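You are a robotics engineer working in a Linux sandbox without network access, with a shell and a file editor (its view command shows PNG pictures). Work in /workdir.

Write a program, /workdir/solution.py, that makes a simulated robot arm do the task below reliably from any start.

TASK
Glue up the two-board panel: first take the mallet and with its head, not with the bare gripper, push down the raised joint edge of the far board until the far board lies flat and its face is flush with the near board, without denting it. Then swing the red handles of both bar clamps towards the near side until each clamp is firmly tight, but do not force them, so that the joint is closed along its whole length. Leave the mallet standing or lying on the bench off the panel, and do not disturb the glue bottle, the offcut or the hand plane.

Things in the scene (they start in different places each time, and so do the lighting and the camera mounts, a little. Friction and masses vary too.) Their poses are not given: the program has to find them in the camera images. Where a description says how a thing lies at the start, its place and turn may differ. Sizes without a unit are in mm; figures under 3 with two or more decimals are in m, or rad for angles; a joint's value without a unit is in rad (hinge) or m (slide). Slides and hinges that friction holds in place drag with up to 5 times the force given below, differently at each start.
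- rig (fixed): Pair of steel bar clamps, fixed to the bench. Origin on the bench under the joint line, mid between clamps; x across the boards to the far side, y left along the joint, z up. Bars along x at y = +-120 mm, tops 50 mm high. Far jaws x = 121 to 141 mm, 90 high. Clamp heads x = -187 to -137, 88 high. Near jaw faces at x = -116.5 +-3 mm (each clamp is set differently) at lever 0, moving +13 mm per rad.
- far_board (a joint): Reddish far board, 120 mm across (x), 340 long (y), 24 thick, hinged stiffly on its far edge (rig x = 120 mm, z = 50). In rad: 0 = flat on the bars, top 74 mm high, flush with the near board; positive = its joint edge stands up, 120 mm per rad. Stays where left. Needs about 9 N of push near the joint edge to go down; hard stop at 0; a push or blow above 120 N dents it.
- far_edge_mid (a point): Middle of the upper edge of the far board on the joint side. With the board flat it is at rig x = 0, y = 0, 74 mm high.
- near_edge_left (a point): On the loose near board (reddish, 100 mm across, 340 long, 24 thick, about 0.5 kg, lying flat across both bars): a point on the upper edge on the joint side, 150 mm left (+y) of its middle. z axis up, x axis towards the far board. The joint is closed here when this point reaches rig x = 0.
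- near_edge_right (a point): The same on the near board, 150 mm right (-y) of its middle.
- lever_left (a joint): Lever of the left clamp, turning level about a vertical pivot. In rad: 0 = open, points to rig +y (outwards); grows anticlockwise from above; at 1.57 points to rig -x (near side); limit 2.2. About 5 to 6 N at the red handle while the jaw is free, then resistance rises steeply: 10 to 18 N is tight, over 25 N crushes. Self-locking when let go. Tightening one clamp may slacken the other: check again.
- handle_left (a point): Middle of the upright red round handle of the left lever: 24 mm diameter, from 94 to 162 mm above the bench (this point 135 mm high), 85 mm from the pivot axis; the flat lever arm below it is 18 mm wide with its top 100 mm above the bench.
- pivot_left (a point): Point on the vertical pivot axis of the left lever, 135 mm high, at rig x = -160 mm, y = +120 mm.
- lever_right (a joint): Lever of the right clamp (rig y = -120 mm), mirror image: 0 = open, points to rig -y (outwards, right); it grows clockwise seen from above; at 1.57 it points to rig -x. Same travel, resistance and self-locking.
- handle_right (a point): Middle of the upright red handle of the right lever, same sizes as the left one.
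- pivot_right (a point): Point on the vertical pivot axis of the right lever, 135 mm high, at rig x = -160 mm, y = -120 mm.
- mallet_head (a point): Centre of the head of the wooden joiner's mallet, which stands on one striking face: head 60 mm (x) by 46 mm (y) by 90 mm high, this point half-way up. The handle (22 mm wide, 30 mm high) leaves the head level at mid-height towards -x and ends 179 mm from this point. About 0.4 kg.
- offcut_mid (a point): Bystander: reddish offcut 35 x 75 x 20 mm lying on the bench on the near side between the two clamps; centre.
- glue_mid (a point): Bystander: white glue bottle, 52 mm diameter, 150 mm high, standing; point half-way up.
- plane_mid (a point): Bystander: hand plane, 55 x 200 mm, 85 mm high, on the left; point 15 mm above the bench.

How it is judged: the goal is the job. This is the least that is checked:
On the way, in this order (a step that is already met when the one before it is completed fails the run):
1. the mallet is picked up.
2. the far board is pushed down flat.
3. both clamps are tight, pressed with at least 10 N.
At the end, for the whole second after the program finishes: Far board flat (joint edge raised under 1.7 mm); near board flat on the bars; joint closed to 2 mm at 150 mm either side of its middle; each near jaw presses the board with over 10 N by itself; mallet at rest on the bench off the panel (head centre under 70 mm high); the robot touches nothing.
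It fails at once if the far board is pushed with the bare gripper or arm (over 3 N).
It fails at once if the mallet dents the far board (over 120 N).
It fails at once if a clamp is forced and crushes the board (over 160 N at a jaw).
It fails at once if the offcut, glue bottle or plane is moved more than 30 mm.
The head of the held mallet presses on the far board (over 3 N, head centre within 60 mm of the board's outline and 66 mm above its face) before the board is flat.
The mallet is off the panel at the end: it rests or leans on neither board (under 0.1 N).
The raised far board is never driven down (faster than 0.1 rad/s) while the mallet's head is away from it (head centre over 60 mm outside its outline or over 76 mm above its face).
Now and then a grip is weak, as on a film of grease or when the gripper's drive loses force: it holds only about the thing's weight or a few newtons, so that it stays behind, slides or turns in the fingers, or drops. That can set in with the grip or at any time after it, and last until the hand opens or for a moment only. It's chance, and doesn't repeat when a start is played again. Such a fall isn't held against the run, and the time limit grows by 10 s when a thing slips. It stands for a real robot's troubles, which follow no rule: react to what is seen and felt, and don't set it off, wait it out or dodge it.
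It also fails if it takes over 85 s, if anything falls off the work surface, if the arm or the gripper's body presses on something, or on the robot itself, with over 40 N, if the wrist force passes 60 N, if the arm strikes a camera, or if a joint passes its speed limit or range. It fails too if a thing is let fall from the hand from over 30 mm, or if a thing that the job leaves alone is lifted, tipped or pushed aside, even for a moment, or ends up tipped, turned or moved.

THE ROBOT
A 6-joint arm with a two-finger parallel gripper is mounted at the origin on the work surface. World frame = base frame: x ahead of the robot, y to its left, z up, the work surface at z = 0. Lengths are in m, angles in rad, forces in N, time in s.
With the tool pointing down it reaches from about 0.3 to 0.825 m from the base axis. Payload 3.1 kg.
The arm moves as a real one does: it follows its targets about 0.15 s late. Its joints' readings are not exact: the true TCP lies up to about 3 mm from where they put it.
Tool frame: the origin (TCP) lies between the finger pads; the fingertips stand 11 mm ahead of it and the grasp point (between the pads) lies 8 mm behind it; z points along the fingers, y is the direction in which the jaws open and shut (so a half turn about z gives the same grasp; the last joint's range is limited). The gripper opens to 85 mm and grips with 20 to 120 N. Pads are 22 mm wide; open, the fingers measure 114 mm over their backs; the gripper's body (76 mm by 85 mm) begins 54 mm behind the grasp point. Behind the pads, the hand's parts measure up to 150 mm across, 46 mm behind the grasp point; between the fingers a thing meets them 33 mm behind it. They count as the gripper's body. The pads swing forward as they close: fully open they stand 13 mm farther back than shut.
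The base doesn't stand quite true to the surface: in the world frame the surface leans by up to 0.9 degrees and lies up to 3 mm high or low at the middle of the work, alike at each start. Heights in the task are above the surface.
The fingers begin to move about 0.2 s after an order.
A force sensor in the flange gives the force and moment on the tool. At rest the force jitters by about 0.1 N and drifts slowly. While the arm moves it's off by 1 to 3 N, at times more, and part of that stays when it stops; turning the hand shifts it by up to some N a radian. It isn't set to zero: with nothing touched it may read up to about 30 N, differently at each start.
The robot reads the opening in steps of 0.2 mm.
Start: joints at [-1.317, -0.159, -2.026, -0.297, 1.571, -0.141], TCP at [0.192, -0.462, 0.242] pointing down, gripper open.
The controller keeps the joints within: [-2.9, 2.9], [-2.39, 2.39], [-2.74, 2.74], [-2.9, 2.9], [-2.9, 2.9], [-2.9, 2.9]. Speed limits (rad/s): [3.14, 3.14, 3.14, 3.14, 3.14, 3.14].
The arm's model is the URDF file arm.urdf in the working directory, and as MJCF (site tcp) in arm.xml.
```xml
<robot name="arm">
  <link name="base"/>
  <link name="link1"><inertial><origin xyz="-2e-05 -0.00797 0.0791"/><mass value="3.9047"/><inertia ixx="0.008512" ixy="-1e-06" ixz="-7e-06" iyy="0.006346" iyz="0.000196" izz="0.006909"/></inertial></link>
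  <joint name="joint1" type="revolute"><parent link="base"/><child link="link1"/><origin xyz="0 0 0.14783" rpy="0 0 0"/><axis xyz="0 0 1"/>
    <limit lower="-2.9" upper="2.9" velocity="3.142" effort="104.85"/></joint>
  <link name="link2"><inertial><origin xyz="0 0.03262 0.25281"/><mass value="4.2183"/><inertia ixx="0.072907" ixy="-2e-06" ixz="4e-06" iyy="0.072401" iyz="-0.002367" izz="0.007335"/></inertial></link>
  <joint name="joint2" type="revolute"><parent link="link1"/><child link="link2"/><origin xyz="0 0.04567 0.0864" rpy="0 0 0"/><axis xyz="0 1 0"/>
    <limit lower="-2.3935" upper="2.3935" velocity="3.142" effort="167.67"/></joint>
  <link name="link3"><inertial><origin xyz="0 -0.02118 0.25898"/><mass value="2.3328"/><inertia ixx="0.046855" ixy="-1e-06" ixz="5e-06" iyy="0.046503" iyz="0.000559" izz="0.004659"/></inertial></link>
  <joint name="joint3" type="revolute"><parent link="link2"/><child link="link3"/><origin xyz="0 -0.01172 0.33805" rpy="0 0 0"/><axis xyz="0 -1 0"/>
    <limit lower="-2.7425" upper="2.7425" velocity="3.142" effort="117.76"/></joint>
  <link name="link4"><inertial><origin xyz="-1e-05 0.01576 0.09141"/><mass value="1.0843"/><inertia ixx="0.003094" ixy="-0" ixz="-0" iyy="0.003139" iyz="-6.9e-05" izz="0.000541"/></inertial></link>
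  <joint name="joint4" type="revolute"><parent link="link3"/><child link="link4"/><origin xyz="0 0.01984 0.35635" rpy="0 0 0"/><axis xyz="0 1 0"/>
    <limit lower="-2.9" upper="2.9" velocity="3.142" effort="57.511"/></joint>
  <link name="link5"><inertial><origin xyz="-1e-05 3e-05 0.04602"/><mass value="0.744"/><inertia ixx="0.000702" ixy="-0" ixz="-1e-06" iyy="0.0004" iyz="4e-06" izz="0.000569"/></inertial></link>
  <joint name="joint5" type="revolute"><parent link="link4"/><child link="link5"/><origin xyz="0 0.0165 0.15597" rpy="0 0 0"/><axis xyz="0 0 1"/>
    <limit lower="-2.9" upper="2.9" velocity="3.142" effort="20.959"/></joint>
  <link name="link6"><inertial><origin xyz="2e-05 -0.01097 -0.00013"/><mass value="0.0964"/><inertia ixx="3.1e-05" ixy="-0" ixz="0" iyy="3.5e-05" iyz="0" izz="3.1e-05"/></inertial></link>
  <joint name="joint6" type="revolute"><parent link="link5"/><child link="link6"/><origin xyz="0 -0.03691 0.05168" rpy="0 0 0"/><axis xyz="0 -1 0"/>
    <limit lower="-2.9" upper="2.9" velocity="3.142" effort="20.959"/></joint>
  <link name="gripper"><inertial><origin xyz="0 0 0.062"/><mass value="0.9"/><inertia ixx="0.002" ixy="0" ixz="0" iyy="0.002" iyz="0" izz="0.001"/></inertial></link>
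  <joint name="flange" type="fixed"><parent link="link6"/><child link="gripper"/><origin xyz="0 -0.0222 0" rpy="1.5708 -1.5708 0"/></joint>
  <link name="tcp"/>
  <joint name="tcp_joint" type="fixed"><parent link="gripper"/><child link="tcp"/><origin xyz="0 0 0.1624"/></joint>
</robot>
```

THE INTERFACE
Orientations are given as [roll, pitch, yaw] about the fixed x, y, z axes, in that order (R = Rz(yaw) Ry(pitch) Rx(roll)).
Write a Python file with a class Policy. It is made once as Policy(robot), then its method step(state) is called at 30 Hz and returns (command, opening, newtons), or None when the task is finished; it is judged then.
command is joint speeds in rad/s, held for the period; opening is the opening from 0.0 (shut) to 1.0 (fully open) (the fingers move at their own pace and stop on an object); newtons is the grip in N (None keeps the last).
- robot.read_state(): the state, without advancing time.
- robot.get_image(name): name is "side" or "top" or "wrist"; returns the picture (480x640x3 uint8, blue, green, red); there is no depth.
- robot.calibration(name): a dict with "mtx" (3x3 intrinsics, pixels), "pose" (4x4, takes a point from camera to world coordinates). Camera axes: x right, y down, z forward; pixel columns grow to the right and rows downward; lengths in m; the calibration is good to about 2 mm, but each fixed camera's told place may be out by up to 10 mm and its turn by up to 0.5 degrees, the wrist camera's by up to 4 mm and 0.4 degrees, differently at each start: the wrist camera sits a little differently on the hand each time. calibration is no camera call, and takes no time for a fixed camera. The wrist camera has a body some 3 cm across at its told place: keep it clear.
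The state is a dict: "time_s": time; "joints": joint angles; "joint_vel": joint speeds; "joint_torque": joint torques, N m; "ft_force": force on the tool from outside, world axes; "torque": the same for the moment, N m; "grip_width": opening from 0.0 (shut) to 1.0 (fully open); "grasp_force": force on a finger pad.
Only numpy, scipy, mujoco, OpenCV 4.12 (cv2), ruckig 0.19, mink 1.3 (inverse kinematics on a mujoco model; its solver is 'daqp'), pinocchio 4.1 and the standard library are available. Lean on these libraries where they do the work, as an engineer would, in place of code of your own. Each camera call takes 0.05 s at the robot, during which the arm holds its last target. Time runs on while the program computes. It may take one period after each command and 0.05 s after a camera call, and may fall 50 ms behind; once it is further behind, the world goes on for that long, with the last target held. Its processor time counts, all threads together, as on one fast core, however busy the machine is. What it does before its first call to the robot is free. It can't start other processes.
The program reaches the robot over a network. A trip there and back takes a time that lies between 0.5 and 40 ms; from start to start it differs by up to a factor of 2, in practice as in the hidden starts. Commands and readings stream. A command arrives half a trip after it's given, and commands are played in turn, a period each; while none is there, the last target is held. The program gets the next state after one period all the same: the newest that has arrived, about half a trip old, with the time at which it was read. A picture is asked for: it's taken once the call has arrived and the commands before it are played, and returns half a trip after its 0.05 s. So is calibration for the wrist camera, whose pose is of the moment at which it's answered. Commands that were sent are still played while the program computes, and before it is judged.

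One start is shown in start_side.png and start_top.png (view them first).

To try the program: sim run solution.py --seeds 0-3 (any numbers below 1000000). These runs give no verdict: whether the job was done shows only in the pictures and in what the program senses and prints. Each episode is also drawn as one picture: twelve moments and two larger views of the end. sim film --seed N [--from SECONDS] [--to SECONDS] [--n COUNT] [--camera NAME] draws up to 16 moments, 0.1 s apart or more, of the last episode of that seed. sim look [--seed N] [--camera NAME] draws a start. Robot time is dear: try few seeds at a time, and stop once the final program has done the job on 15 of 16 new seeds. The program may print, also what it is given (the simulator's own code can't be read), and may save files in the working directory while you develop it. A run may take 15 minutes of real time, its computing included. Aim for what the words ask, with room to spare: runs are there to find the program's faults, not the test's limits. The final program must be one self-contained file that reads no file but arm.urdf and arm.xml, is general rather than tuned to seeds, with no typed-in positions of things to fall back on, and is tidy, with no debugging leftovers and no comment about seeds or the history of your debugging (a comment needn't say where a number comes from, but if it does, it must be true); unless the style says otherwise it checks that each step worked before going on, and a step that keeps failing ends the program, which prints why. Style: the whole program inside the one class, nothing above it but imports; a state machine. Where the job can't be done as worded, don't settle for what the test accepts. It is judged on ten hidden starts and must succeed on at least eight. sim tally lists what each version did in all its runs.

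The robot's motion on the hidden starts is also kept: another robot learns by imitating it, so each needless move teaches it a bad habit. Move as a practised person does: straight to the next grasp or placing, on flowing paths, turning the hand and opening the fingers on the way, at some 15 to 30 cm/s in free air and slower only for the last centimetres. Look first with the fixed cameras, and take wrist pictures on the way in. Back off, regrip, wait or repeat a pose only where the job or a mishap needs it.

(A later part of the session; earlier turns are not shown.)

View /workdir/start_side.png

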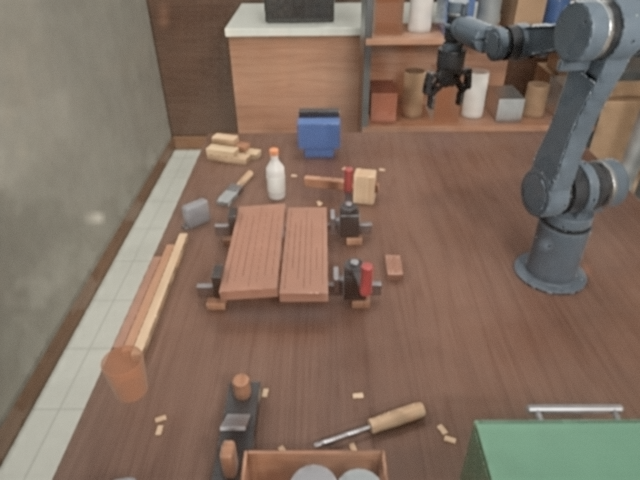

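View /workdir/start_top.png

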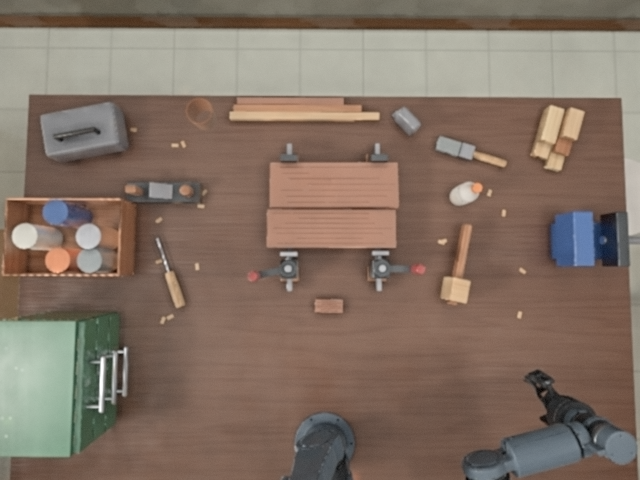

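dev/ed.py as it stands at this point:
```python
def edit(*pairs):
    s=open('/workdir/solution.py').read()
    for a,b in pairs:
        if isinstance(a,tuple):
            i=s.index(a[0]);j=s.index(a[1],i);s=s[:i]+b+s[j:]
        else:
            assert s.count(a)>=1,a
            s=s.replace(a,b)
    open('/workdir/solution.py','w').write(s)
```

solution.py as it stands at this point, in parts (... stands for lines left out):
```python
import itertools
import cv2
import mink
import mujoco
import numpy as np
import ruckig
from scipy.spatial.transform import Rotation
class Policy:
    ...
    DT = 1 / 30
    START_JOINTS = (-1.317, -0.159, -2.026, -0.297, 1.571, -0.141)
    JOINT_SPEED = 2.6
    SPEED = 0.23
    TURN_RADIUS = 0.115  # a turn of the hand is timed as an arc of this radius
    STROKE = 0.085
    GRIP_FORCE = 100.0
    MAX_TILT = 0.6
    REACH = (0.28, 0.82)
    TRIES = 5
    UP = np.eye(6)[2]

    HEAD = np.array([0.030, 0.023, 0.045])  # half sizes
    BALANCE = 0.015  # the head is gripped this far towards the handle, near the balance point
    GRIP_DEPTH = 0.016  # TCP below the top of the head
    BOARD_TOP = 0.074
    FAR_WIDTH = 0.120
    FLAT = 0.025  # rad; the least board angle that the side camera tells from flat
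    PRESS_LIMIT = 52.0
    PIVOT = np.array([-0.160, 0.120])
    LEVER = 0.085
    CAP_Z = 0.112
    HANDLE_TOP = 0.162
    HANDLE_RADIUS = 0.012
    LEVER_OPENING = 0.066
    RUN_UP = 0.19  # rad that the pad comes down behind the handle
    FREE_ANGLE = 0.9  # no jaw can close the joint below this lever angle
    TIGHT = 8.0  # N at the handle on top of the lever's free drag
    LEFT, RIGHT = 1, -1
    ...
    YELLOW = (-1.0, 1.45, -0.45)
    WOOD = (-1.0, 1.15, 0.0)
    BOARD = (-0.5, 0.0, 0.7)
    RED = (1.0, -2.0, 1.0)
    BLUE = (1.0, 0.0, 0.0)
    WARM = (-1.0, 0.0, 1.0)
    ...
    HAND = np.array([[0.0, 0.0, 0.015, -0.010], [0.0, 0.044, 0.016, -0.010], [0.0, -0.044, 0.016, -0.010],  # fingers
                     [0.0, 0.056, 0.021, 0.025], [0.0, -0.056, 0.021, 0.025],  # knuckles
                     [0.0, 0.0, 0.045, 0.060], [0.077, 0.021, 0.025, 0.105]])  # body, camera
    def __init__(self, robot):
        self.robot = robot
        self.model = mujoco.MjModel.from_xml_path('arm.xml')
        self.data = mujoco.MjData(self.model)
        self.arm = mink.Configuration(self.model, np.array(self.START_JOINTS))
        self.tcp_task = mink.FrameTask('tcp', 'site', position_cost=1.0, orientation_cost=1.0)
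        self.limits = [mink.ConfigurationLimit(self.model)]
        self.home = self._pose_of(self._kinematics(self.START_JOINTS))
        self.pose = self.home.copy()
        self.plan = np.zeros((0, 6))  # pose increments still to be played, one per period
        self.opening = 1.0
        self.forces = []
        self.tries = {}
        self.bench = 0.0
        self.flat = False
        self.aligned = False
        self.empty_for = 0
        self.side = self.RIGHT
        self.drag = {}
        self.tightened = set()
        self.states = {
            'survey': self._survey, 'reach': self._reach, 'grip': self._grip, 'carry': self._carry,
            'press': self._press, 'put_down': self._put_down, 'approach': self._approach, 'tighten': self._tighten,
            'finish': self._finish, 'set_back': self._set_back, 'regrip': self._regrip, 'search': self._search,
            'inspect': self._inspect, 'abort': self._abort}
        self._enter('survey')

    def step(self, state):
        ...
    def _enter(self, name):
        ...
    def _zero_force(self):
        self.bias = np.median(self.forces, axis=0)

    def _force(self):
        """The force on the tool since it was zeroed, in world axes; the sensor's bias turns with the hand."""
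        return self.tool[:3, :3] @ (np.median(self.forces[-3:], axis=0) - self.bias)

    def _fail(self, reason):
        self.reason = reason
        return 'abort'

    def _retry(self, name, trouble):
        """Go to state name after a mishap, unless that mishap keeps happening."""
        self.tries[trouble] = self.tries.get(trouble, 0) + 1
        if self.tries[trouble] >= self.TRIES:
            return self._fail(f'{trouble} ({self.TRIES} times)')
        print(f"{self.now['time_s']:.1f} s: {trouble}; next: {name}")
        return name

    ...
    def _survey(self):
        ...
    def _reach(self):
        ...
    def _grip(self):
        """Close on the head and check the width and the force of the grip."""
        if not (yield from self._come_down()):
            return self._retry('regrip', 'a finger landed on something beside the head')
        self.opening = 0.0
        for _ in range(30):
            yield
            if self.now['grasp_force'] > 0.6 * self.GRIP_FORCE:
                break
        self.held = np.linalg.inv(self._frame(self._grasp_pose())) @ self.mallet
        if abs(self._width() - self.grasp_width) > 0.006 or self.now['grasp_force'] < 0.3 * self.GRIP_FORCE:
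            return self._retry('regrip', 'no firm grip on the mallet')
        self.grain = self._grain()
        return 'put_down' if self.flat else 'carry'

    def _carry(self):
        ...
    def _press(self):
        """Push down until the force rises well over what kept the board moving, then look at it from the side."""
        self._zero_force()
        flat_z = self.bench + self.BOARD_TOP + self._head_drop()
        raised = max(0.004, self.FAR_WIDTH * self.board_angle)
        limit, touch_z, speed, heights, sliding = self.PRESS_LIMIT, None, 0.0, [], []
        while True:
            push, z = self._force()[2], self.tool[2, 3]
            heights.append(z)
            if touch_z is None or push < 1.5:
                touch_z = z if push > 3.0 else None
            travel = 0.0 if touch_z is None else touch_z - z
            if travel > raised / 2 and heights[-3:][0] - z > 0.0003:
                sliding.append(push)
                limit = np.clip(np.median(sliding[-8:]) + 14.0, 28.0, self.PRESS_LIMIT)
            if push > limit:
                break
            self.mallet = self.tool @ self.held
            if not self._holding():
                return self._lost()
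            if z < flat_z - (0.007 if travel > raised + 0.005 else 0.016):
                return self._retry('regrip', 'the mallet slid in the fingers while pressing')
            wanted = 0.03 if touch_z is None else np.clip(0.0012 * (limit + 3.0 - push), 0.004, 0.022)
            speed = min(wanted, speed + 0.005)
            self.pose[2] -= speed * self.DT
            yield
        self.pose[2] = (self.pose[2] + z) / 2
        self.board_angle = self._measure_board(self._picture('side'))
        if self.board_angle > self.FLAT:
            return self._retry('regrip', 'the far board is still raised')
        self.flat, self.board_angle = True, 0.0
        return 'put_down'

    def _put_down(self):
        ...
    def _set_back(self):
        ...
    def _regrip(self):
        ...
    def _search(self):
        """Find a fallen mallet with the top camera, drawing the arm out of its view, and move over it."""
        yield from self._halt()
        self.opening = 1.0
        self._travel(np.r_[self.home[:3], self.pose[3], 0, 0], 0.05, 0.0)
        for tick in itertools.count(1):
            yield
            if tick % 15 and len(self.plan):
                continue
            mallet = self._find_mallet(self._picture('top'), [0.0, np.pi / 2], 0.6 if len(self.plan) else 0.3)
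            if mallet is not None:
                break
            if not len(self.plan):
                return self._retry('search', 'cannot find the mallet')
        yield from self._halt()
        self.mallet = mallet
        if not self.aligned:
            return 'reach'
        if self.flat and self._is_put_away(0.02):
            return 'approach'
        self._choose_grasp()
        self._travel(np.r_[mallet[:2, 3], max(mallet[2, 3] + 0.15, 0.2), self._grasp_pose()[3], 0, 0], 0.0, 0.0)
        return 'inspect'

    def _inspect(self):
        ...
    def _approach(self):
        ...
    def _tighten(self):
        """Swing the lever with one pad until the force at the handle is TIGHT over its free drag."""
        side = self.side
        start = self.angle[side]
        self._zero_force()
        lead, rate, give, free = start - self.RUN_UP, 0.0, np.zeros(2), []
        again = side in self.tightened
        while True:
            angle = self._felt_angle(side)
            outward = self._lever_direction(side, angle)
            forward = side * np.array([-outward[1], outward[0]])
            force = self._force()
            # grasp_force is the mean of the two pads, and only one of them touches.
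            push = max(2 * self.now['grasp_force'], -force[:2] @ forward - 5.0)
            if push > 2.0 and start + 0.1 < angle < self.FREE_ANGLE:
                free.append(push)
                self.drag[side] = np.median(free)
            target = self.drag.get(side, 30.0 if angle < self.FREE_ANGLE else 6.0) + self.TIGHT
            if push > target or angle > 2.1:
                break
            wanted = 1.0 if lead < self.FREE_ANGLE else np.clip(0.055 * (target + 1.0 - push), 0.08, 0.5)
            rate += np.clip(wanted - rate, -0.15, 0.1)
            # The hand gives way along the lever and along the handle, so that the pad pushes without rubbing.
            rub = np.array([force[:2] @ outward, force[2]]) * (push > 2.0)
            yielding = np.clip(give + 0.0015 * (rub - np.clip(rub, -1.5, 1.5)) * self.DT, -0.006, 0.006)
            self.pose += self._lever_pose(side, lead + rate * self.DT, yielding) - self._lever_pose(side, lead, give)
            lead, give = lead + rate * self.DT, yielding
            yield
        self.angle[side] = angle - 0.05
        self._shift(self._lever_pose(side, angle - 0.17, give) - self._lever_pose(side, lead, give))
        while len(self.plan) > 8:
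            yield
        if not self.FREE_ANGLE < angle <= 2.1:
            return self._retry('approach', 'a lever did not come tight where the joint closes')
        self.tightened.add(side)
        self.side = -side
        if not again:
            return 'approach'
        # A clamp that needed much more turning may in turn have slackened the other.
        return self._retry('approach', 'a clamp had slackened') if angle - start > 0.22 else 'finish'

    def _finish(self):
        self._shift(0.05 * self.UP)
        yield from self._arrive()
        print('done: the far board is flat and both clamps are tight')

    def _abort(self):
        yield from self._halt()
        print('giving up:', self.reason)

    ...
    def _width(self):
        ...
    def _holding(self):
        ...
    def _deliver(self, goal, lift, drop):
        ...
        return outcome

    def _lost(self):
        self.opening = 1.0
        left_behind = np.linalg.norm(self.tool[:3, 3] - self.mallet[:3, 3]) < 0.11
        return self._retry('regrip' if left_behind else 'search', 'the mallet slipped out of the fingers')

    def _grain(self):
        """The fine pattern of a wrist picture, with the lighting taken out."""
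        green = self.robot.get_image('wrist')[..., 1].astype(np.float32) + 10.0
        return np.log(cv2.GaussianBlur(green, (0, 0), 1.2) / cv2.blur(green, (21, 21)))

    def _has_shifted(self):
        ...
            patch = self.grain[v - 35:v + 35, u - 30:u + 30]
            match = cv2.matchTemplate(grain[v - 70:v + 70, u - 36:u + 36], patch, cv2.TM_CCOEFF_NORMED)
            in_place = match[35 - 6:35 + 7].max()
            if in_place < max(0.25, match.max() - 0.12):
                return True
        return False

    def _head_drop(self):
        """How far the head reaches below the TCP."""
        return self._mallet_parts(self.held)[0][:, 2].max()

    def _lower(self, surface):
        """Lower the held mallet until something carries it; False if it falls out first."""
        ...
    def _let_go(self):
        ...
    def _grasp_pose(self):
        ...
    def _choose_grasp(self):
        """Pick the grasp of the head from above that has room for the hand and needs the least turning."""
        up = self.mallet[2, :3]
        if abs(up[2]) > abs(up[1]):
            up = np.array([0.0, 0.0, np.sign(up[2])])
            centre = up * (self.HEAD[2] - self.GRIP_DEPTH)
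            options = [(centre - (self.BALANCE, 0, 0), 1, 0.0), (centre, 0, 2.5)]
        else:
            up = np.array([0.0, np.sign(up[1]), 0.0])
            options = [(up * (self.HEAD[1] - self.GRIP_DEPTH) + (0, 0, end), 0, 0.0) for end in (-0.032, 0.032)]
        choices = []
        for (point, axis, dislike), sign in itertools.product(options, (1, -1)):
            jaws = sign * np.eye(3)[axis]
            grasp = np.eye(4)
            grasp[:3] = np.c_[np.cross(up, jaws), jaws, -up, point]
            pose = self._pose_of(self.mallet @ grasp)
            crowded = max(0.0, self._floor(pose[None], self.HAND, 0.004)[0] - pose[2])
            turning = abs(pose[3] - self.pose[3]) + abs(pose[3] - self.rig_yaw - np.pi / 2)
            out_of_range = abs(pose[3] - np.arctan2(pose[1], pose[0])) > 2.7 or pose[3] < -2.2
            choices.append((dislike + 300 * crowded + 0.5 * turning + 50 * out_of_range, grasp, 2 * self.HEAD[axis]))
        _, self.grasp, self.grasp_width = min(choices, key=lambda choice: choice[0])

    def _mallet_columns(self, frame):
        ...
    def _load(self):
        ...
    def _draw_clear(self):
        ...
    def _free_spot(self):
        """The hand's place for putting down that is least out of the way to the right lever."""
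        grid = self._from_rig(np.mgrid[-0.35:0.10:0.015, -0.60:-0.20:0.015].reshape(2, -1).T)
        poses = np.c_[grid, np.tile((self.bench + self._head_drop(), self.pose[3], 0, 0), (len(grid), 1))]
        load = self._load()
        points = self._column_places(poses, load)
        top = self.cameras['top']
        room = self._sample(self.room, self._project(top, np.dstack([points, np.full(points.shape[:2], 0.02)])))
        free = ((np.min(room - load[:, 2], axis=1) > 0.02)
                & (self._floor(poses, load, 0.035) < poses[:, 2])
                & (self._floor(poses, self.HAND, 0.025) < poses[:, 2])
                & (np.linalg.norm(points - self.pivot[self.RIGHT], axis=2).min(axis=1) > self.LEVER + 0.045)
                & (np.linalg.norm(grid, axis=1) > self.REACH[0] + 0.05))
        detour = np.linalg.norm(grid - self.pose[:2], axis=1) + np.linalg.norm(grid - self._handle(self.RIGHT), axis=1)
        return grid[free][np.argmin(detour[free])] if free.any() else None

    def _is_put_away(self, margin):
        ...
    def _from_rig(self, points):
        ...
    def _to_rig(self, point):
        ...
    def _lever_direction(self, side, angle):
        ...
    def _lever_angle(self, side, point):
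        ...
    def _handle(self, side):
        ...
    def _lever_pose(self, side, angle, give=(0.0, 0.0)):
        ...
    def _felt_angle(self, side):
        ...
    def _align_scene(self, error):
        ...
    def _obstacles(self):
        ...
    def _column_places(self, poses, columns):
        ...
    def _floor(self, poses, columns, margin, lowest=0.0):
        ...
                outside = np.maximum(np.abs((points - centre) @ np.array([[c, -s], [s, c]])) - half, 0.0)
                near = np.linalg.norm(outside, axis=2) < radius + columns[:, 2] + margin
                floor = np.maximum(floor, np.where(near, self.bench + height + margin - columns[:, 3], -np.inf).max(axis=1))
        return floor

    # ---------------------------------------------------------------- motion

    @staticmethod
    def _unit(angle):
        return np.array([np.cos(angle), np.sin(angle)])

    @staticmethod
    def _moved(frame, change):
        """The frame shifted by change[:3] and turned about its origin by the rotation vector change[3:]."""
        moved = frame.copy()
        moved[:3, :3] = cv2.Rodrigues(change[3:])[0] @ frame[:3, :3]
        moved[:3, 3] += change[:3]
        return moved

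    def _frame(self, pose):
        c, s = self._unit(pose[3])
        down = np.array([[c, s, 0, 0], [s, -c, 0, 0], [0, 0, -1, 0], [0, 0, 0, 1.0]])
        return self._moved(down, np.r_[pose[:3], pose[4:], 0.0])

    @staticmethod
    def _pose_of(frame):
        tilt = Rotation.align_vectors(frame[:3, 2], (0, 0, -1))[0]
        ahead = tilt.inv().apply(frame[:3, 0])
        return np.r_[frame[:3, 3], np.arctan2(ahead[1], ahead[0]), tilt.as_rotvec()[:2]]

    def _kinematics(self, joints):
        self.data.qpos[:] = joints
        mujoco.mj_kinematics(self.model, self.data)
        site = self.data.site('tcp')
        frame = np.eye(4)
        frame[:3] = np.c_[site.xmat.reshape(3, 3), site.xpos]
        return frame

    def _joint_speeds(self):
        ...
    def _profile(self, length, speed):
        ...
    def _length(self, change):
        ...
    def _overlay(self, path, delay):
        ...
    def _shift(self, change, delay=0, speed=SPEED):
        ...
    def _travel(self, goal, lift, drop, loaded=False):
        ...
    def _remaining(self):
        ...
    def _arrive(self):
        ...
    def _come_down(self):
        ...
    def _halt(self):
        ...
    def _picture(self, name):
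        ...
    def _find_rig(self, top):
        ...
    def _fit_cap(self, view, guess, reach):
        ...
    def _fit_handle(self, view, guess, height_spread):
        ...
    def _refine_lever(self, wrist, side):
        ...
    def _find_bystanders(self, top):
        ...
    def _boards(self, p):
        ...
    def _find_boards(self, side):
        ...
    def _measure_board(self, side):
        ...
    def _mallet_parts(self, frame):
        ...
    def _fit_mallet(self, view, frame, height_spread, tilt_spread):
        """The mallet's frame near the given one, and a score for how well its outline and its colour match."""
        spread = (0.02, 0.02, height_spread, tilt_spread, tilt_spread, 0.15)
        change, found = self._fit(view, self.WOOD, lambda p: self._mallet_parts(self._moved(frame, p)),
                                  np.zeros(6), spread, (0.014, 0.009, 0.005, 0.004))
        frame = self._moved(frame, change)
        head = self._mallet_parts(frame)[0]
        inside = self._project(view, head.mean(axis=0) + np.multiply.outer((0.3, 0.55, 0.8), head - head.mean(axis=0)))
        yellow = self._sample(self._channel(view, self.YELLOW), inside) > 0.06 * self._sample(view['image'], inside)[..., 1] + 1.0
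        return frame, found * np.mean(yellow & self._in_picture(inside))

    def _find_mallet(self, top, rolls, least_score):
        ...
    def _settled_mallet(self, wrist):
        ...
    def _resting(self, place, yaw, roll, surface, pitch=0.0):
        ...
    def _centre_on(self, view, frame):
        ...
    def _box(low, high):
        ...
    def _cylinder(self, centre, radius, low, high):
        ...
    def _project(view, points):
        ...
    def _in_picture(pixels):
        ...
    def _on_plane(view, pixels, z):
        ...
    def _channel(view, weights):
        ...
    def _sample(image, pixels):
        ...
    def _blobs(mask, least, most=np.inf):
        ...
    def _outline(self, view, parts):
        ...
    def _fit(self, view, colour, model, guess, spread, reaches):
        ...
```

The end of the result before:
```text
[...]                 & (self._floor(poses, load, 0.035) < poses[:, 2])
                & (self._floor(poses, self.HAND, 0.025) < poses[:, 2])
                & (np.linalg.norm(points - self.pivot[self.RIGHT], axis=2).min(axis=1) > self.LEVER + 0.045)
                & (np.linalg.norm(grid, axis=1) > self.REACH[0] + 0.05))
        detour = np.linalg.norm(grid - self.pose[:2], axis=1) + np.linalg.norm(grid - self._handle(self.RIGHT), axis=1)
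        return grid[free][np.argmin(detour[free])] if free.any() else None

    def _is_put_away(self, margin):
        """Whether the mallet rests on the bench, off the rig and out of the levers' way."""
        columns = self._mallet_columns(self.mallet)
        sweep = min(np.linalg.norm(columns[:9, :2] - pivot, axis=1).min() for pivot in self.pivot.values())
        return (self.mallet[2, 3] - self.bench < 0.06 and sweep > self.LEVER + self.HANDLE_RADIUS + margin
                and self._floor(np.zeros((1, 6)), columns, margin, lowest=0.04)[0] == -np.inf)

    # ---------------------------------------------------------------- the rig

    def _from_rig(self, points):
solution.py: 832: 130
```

```bash
cd /workdir; python3 - <<'E'
import sys;sys.path.insert(0,'dev')
from ed import edit
edit(
("    MAX_TILT = 0.6\n","    MAX_TILT = 0.6\n    MAX_TWIST = 2.5  # hand yaw against the arm's heading that keeps the last joint in its range\n"),
("out_of_range = abs(pose[3] - np.arctan2(pose[1], pose[0])) > 2.7 or pose[3] < -2.2","out_of_range = not self._within_twist(pose) or abs(pose[3] - self.rig_yaw) > self.MAX_TWIST - 0.3"),
("                & (np.linalg.norm(grid, axis=1) > self.REACH[0] + 0.05))","                & (np.linalg.norm(grid, axis=1) > self.REACH[0] + 0.05) & self._within_twist(poses))"),
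("np.r_[self.home[:3], self.pose[3], 0, 0]","np.r_[self.home[:3], min(self.pose[3], self.home[3] + self.MAX_TWIST), 0, 0]"),
("    def _kinematics(","    def _within_twist(self, pose):\n        return np.abs(pose[..., 3] - np.arctan2(pose[..., 1], pose[..., 0])) < self.MAX_TWIST\n\n    def _kinematics("),
("""        print(f"{self.now['time_s']:.1f} s: {trouble}; next: {name}")\n        return name\n""","""        self._say(f'{trouble}; next: {name}')\n        return name\n"""),
("    def _fail(self","""    def _say(self, news):
        print(f"{self.now['time_s']:.1f} s: {news}")

    def _fail(self"""),
("        self.flat, self.board_angle = True, 0.0\n","        self._say(f'far board down {1000 * travel:.1f} mm, held at {push:.0f} N, seen at {self.board_angle:.3f} rad')\n        self.flat, self.board_angle = True, 0.0\n"),
("        self.tightened.add(side)\n","""        self._say(f"{'left' if side == self.LEFT else 'right'} clamp tight: {push:.1f} N at {angle:.2f} rad")\n        self.tightened.add(side)\n"""),
("print('done: the far board is flat and both clamps are tight')","self._say('done')"),
("print('giving up:', self.reason)","self._say(f'giving up: {self.reason}')"),
("        yellow = self._sample(self._channel(view, self.YELLOW), inside) > 0.06 * self._sample(view['image'], inside)[..., 1] + 1.0\n",
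"        brightness = self._sample(view['image'], inside)[..., 1]\n        yellow = self._sample(self._channel(view, self.YELLOW), inside) > 0.06 * brightness + 1.0\n"),
)
E
python3 dev/m8.py | grep -c -v FAIL; python3 - <<'E'
import pickle,sys,numpy as np
sys.path.insert(0,'.')
from solution import Policy
d=pickle.load(open('dev/p8.pkl','rb'))
class Rb:
    calibration=staticmethod(lambda n:d[n+'_c']);get_image=staticmethod(lambda n:d[n])
p=Policy(Rb);p.step(d['st']);p._align_scene(np.zeros(3));p.plan=p.plan[:0]
p.mallet[0,3]+=.04;p.mallet[1,3]-=.005;p.pose=p._grasp_pose();p.tool=p._frame(p.pose);p.held=np.linalg.inv(p.tool)@p.mallet;p._draw_clear();print('draw',p.plan.sum(0).round(3))
E
sim run solution.py --seeds 2000-2003; sim run solution.py --seeds 2004-2007
```

```text
40
draw [-0.001 -0.03   0.01   0.     0.     0.   ]
seed 2000: ran (26.35 s)
  peaks (forces smoothed over 0.04 s; joint_speed as a share of its limit): {'wrist_N': 28.21, 'joint_speed': 0.64}
  printed:
    6.9 s: far board down 6.4 mm, held at 29 N, seen at -0.011 rad
    14.7 s: right clamp tight: 14.7 N at 1.24 rad
    20.7 s: left clamp tight: 15.2 N at 1.58 rad
    24.2 s: right clamp tight: 14.9 N at 1.27 rad
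    25.1 s: done
seed 2001: ran (25.81 s)
  peaks (forces smoothed over 0.04 s; joint_speed as a share of its limit): {'wrist_N': 26.61, 'joint_speed': 0.62}
  printed:
    6.8 s: far board down 9.1 mm, held at 28 N, seen at 0.008 rad
    14.2 s: right clamp tight: 16.7 N at 1.17 rad
    19.9 s: left clamp tight: 15.1 N at 1.48 rad
    23.7 s: right clamp tight: 17.6 N at 1.31 rad
    24.5 s: done
seed 2002: ran (25.78 s)
  peaks (forces smoothed over 0.04 s; joint_speed as a share of its limit): {'wrist_N': 26.46, 'joint_speed': 0.61}
  printed:
    7.1 s: far board down 5.9 mm, held at 29 N, seen at -0.003 rad
    14.5 s: right clamp tight: 14.8 N at 1.22 rad
    20.1 s: left clamp tight: 15.4 N at 1.50 rad
    23.7 s: right clamp tight: 14.9 N at 1.24 rad
    24.5 s: done
seed 2003: ran (26.72 s)
  peaks (forces smoothed over 0.04 s; joint_speed as a share of its limit): {'wrist_N': 26.98, 'joint_speed': 0.63}
  printed:
    7.2 s: far board down 8.9 mm, held at 28 N, seen at -0.000 rad
    15.2 s: right clamp tight: 14.9 N at 1.25 rad
    21.1 s: left clamp tight: 15.1 N at 1.57 rad
    24.6 s: right clamp tight: 14.7 N at 1.27 rad
    25.4 s: done
seed 2000 drawn, picture: /workdir/pics/film_39_2000.png
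seed 2001 drawn, picture: /workdir/pics/film_39_2001.png
seed 2002 drawn, picture: /workdir/pics/film_39_2002.png
seed 2003 drawn, picture: /workdir/pics/film_39_2003.png
4 run
seed 2004: ran (25.57 s)
  peaks (forces smoothed over 0.04 s; joint_speed as a share of its limit): {'wrist_N': 25.13, 'joint_speed': 0.65}
  printed:
    6.7 s: far board down 9.4 mm, held at 28 N, seen at -0.014 rad
    14.2 s: right clamp tight: 15.0 N at 1.28 rad
    19.9 s: left clamp tight: 14.8 N at 1.44 rad
    23.5 s: right clamp tight: 15.1 N at 1.29 rad
    24.3 s: done
seed 2005: ran (26.12 s)
  peaks (forces smoothed over 0.04 s; joint_speed as a share of its limit): {'wrist_N': 26.3, 'joint_speed': 0.62}
  printed:
    7.0 s: far board down 9.5 mm, held at 28 N, seen at -0.002 rad
    14.4 s: right clamp tight: 15.0 N at 1.45 rad
    20.4 s: left clamp tight: 15.5 N at 1.59 rad
    24.0 s: right clamp tight: 14.9 N at 1.53 rad
    24.8 s: done
seed 2006: ran (26.37 s)
  peaks (forces smoothed over 0.04 s; joint_speed as a share of its limit): {'wrist_N': 28.38, 'joint_speed': 0.59}
  printed:
    7.5 s: far board down 6.3 mm, held at 29 N, seen at -0.006 rad
    15.3 s: right clamp tight: 14.9 N at 1.43 rad
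    20.7 s: left clamp tight: 14.9 N at 1.43 rad
    24.3 s: right clamp tight: 14.8 N at 1.45 rad
    25.1 s: done
seed 2007: ran (31.45 s, 0.12 s of it while the program computed)
  peaks (forces smoothed over 0.04 s; joint_speed as a share of its limit): {'wrist_N': 25.61, 'joint_speed': 0.59}
  printed:
    7.2 s: the mallet shifted in the fingers; next: regrip
    13.0 s: far board down 5.3 mm, held at 28 N, seen at 0.010 rad
    20.6 s: right clamp tight: 15.1 N at 1.52 rad
    25.7 s: left clamp tight: 14.8 N at 1.25 rad
    29.4 s: right clamp tight: 15.1 N at 1.59 rad
    30.1 s: done
seed 2004 drawn, picture: /workdir/pics/film_43_2004.png
seed 2005 drawn, picture: /workdir/pics/film_43_2005.png
seed 2006 drawn, picture: /workdir/pics/film_43_2006.png
seed 2007 drawn, picture: /workdir/pics/film_43_2007.png
4 run
```

```bash
cd /workdir; cat > dev/ends.py <<'E'
import sys,glob,cv2,numpy as np,os
ims=[]
for s in sys.argv[1:]:
    f=max(glob.glob(f'pics/film_*_{s}.png'),key=os.path.getmtime);im=cv2.imread(f)[675:]
    im=np.hstack([cv2.resize(im[:,:600],(440,330)),cv2.resize(im[90:340,730:1080],(462,330),interpolation=cv2.INTER_CUBIC)]);cv2.putText(im,s,(450,20),0,.7,(0,255,255),2);ims.append(im)
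cv2.imwrite('dev/a.png',np.vstack([np.hstack(ims[i:i+2]) for i in range(0,len(ims),2)]))
E
python3 dev/ends.py $(seq 2000 2007); sim film --seed 2007 --from 2.6 --to 8.6 --n 16 --camera wrist
```

View /workdir/dev/a.png

View /workdir/pics/part_3_2007.png

```text
picture: /workdir/pics/part_3_2007.png
```

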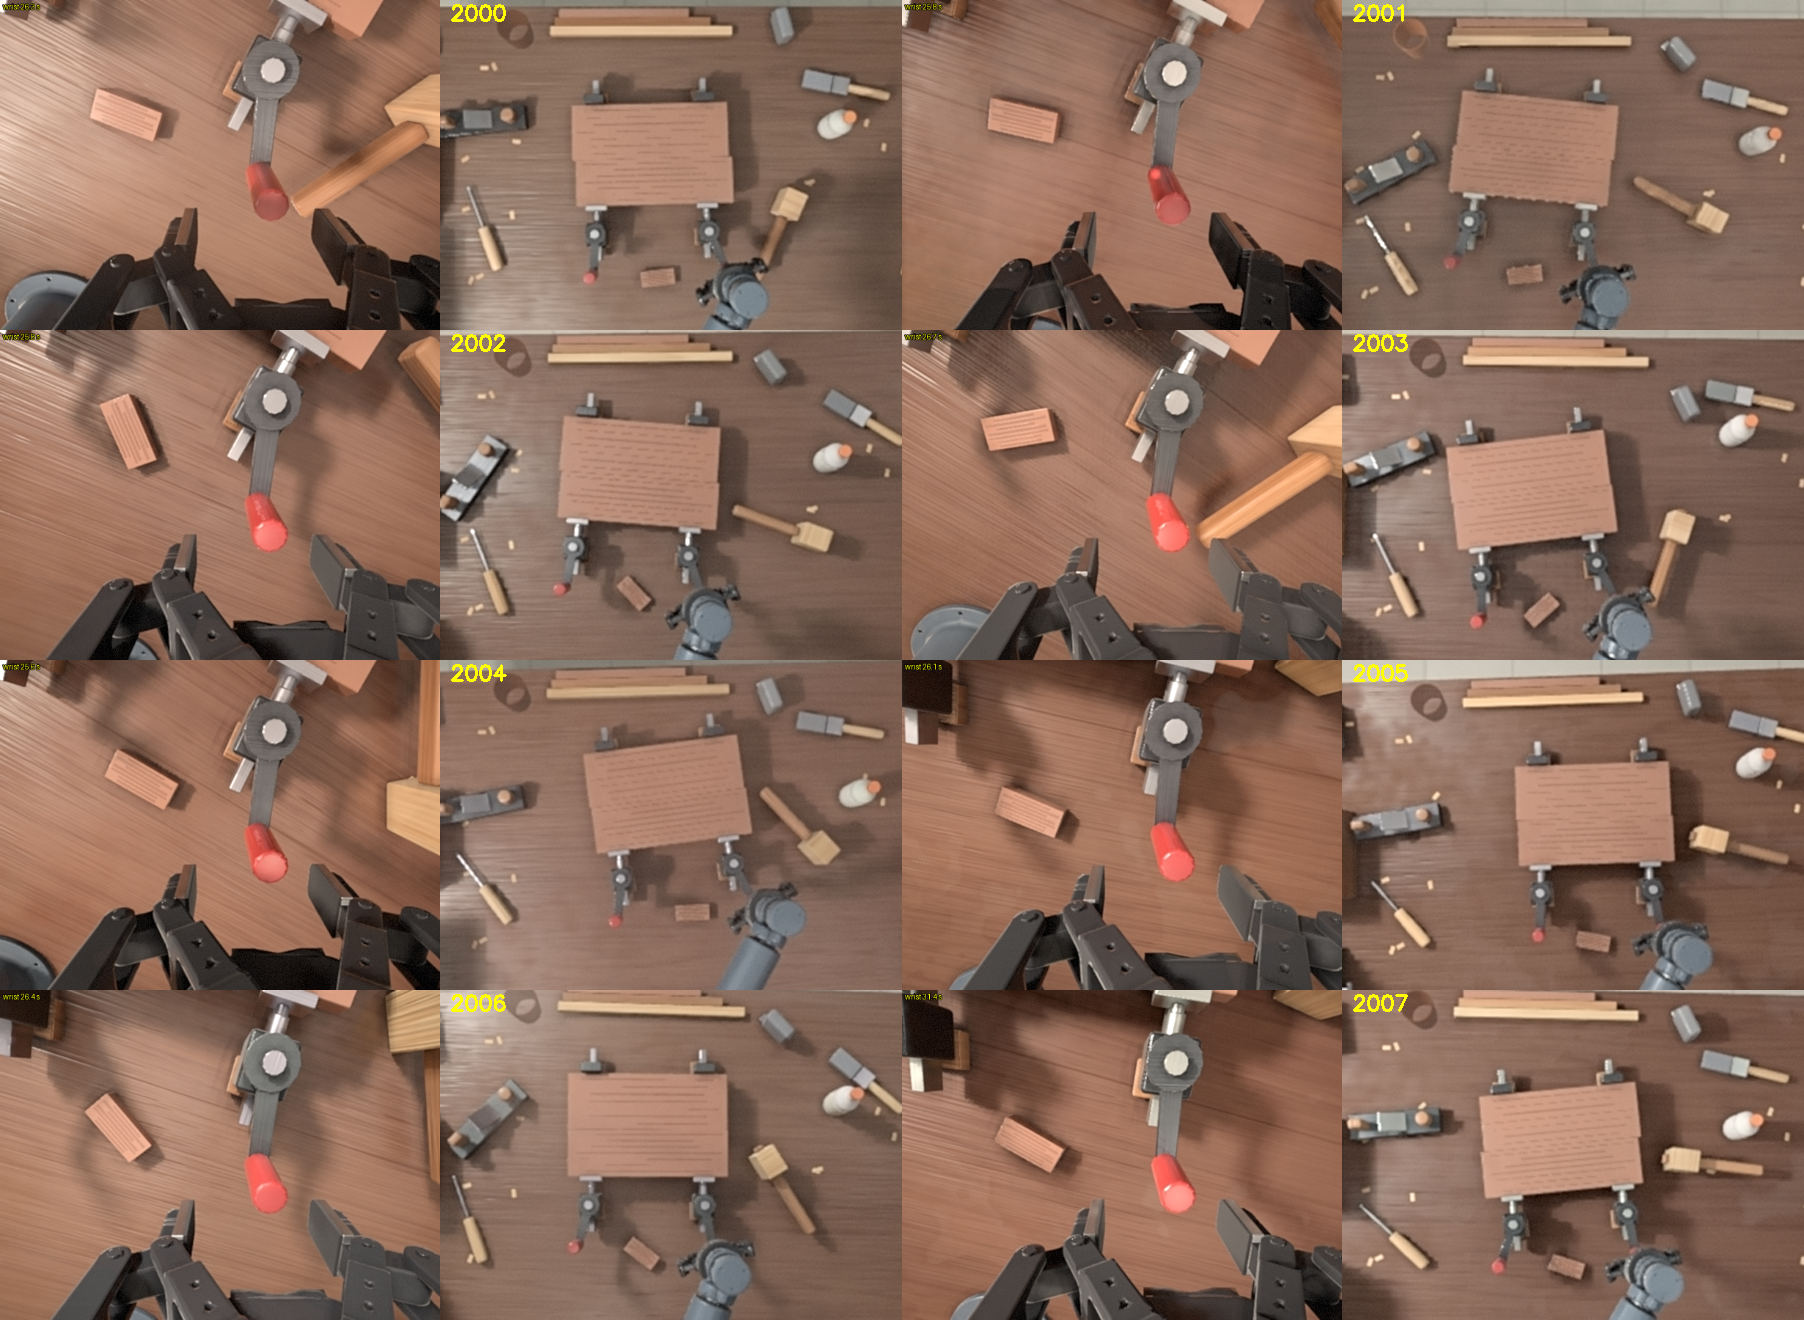

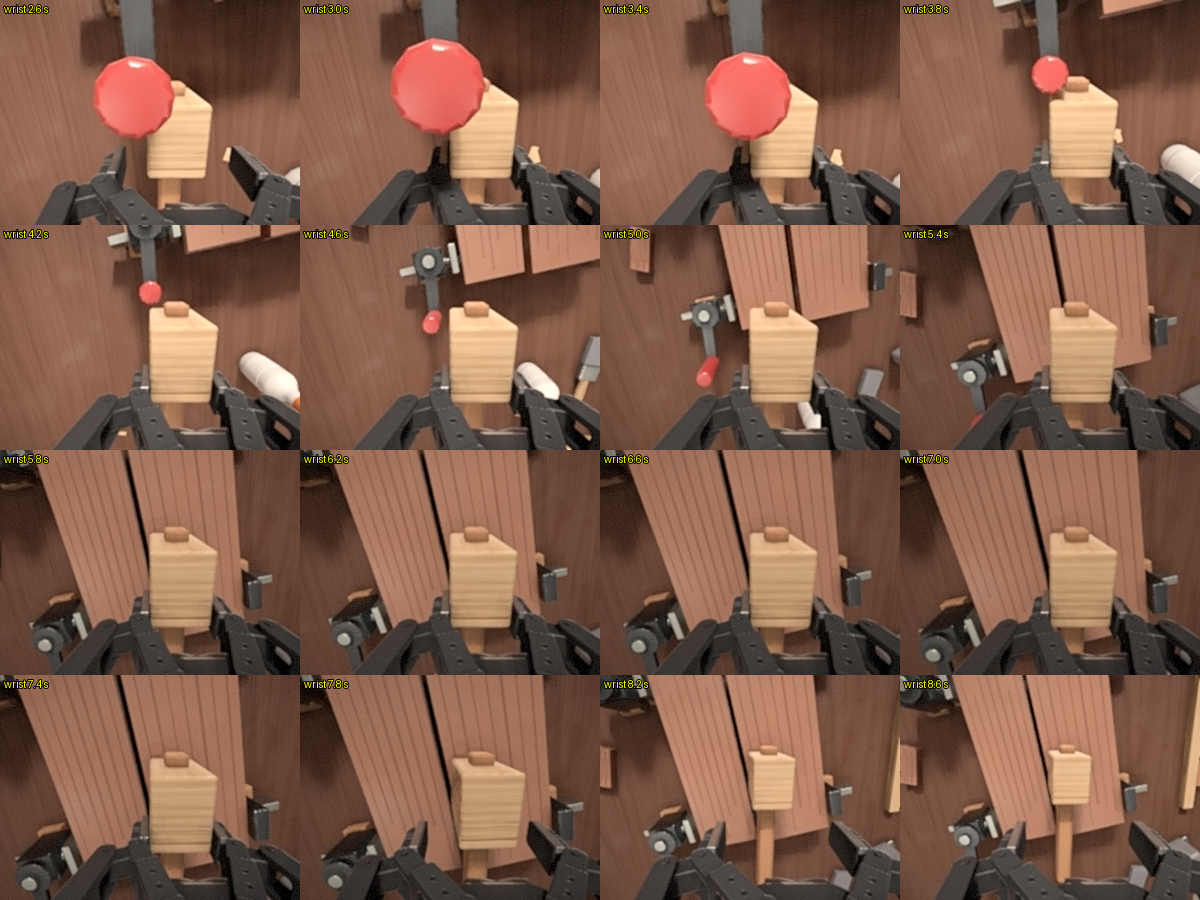

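```bash
cd /workdir; python3 - <<'E'
import sys;sys.path.insert(0,'dev')
from ed import edit
edit(
("        self.grain = self._grain()\n","        self.gripped = self._picture('wrist')\n"),
(("    def _grain(self):","    def _head_drop"),'''    @staticmethod
    def _grain(view):
        """The fine pattern of a picture, with the lighting taken out."""
        green = view['image'][..., 1].astype(np.float32) + 10.0
        return np.log(cv2.GaussianBlur(green, (0, 0), 1.2) / cv2.blur(green, (21, 21)))

    def _has_shifted(self):
        """Whether the top or the side of the head has moved in the wrist picture since it was gripped."""
        then, now = self._grain(self.gripped), self._grain(self._picture('wrist'))
        hidden = self._channel(self.gripped, self.RED) > 35  # by a red handle or the bottle's cap
        spots = np.array([(0.012, 0.0, -self.GRIP_DEPTH), (0.015, 0.0, 0.012)])
        for u, v in self._project(self.cameras['wrist'], spots).astype(int):
            patch = np.s_[v - 35:v + 35, u - 30:u + 30]
            match = cv2.matchTemplate(now[v - 70:v + 70, u - 36:u + 36], then[patch], cv2.TM_CCOEFF_NORMED)
            in_place = match[35 - 6:35 + 7].max()
            if in_place < max(0.25, match.max() - 0.12) and not hidden[np.s_[v - 45:v + 45, u - 40:u + 40]].any():
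                return True
        return False

'''),
("""            patch = np.s_[v - 35:v + 35, u - 30:u + 30]
""","""            if hidden[v - 45:v + 45, u - 40:u + 40].mean() > 0.02:
                continue
            patch = then[v - 35:v + 35, u - 30:u + 30]
"""),("then[patch]","patch"),(" and not hidden[np.s_[v - 45:v + 45, u - 40:u + 40]].any()",""),
("        self.tightened = set()\n","        self.tight_at = {}\n"),
("        again = side in self.tightened\n",""),
(("        self.tightened.add(side)","    def _finish"),'''        before, self.tight_at[side] = self.tight_at.get(side), angle
        self.side = -side
        if before is None:
            return 'approach'
        # A clamp that needed much more turning may in turn have slackened the other.
        return self._retry('approach', 'this clamp had slackened') if angle - before > 0.1 else 'finish'

'''),
)
E
python3 - <<'E'
import pickle,sys,numpy as np,glob
sys.path.insert(0,'.')
from solution import Policy
p=Policy(None)
for f in glob.glob('dev/r_*.pkl'):
    L,P=pickle.load(open(f,'rb'))
    for x in P:
        if x['state']=='grip':
            h=p._channel(dict(image=x['image']),p.RED)>35
            print(f[6:9],[h[v-45:v+45,u-40:u+40].mean().round(2) for u,v in p._project(x['cam'],np.array([(.012,0,-.016),(.015,0,.012)])).astype(int)],end='; ')
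E
cat solution.py dev/wrap.py > dev/t.py; sim run dev/t.py --seeds 2001,2007
```

```text
187 [np.float64(0.0), np.float64(0.0)]; 187 [np.float64(0.0), np.float64(0.0)]; 600 [np.float64(0.0), np.float64(0.0)]; 600 [np.float64(0.0), np.float64(0.0)]; 825 [np.float64(0.0), np.float64(0.0)]; 066 [np.float64(0.0), np.float64(0.0)]; 066 [np.float64(0.0), np.float64(0.0)]; 351 [np.float64(0.0), np.float64(0.0)]; 351 [np.float64(0.0), np.float64(0.0)]; 675 [np.float64(0.0), np.float64(0.0)]; 675 [np.float64(0.0), np.float64(0.0)]; 654 [np.float64(0.0), np.float64(0.0)]; 191 [np.float64(0.0), np.float64(0.0)]; 191 [np.float64(0.0), np.float64(0.0)]; seed 2001: ran (33.85 s)
  peaks (forces smoothed over 0.04 s; joint_speed as a share of its limit): {'wrist_N': 26.61, 'joint_speed': 0.61}
  printed:
    6.8 s: far board down 9.1 mm, held at 28 N, seen at 0.008 rad
    14.5 s: right clamp tight: 16.8 N at 1.20 rad
    20.2 s: left clamp tight: 15.1 N at 1.48 rad
    24.1 s: right clamp tight: 17.2 N at 1.31 rad
    24.1 s: this clamp had slackened; next: approach
    27.9 s: left clamp tight: 14.9 N at 1.59 rad
    27.9 s: this clamp had slackened; next: approach
    31.6 s: right clamp tight: 17.0 N at 1.32 rad
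    32.5 s: done
    dev/r_950.pkl drag [8.5 6.8] [0.0] survey | fit [ 0.533  -0.3351  0.045 ] 0.806 | fit [0.3502 0.3426 0.045 ] 0.1507 | [0.0] reach | fit [ 0.5254 -0.3369  0.0412] 0.9894 | [1.8] grip | [3.2] carry | shift 0 | [5.4] press | board 0.0813 -> 0.0082 dz -0.0023 | [6.8] put_down | shift 0 | [9.9] approach | lever 1 0.1663 0.1663 [ 0.0003 -0.0072] 0.1533 | [11.6] tighten | [14.5] approach | lever 1 0.1378 0.1293 [ 0.0088 -0.0004] 0.1527 | [17.3] tighten | [20.2] approach | lever 1 1.1483 1.1673 [0.0001 0.0007] 0.152 | [22.6] tighten | [24.1] approach | lever 1 1.4298 1.4298 [-0.0056  0.0105] 0.15 | [26.4] tighten | [27.9] approach | lever 1 1.257 1.1947 [ 0.0002 -0.0002] 0.1515 | [30.3] tighten | [31.6] finish
seed 2007: ran (25.32 s)
  peaks (forces smoothed over 0.04 s; joint_speed as a share of its limit): {'wrist_N': 26.19, 'joint_speed': 0.6}
  printed:
    7.0 s: far board down 7.2 mm, held at 28 N, seen at 0.009 rad
    14.4 s: right clamp tight: 15.0 N at 1.52 rad
    19.4 s: left clamp tight: 14.9 N at 1.25 rad
    23.1 s: right clamp tight: 15.0 N at 1.59 rad
    23.9 s: done
    dev/r_747.pkl drag [6.9 6.7] [0.0] survey | fit [ 0.4756 -0.2531  0.045 ] 0.83 | [0.0] reach | fit [ 0.4689 -0.2586  0.042 ] 0.9856 | [1.7] grip | [3.0] carry | shift 0 | [5.6] press | board 0.0716 -> 0.0094 dz -0.0021 | [7.0] put_down | shift 0 | [9.8] approach | lever 1 0.1395 0.129 [0.0001 0.0016] 0.1545 | [11.5] tighten | [14.4] approach | lever 1 0.1483 0.1538 [-0.0016  0.0034] 0.1567 | [17.0] tighten | [19.4] approach | lever 1 1.47 1.4523 [-0.0009 -0.0031] 0.1537 | [21.8] tighten | [23.1] finish
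seed 2001 drawn, picture: /workdir/pics/film_45_2001.png
seed 2007 drawn, picture: /workdir/pics/film_45_2007.png
2 run
```

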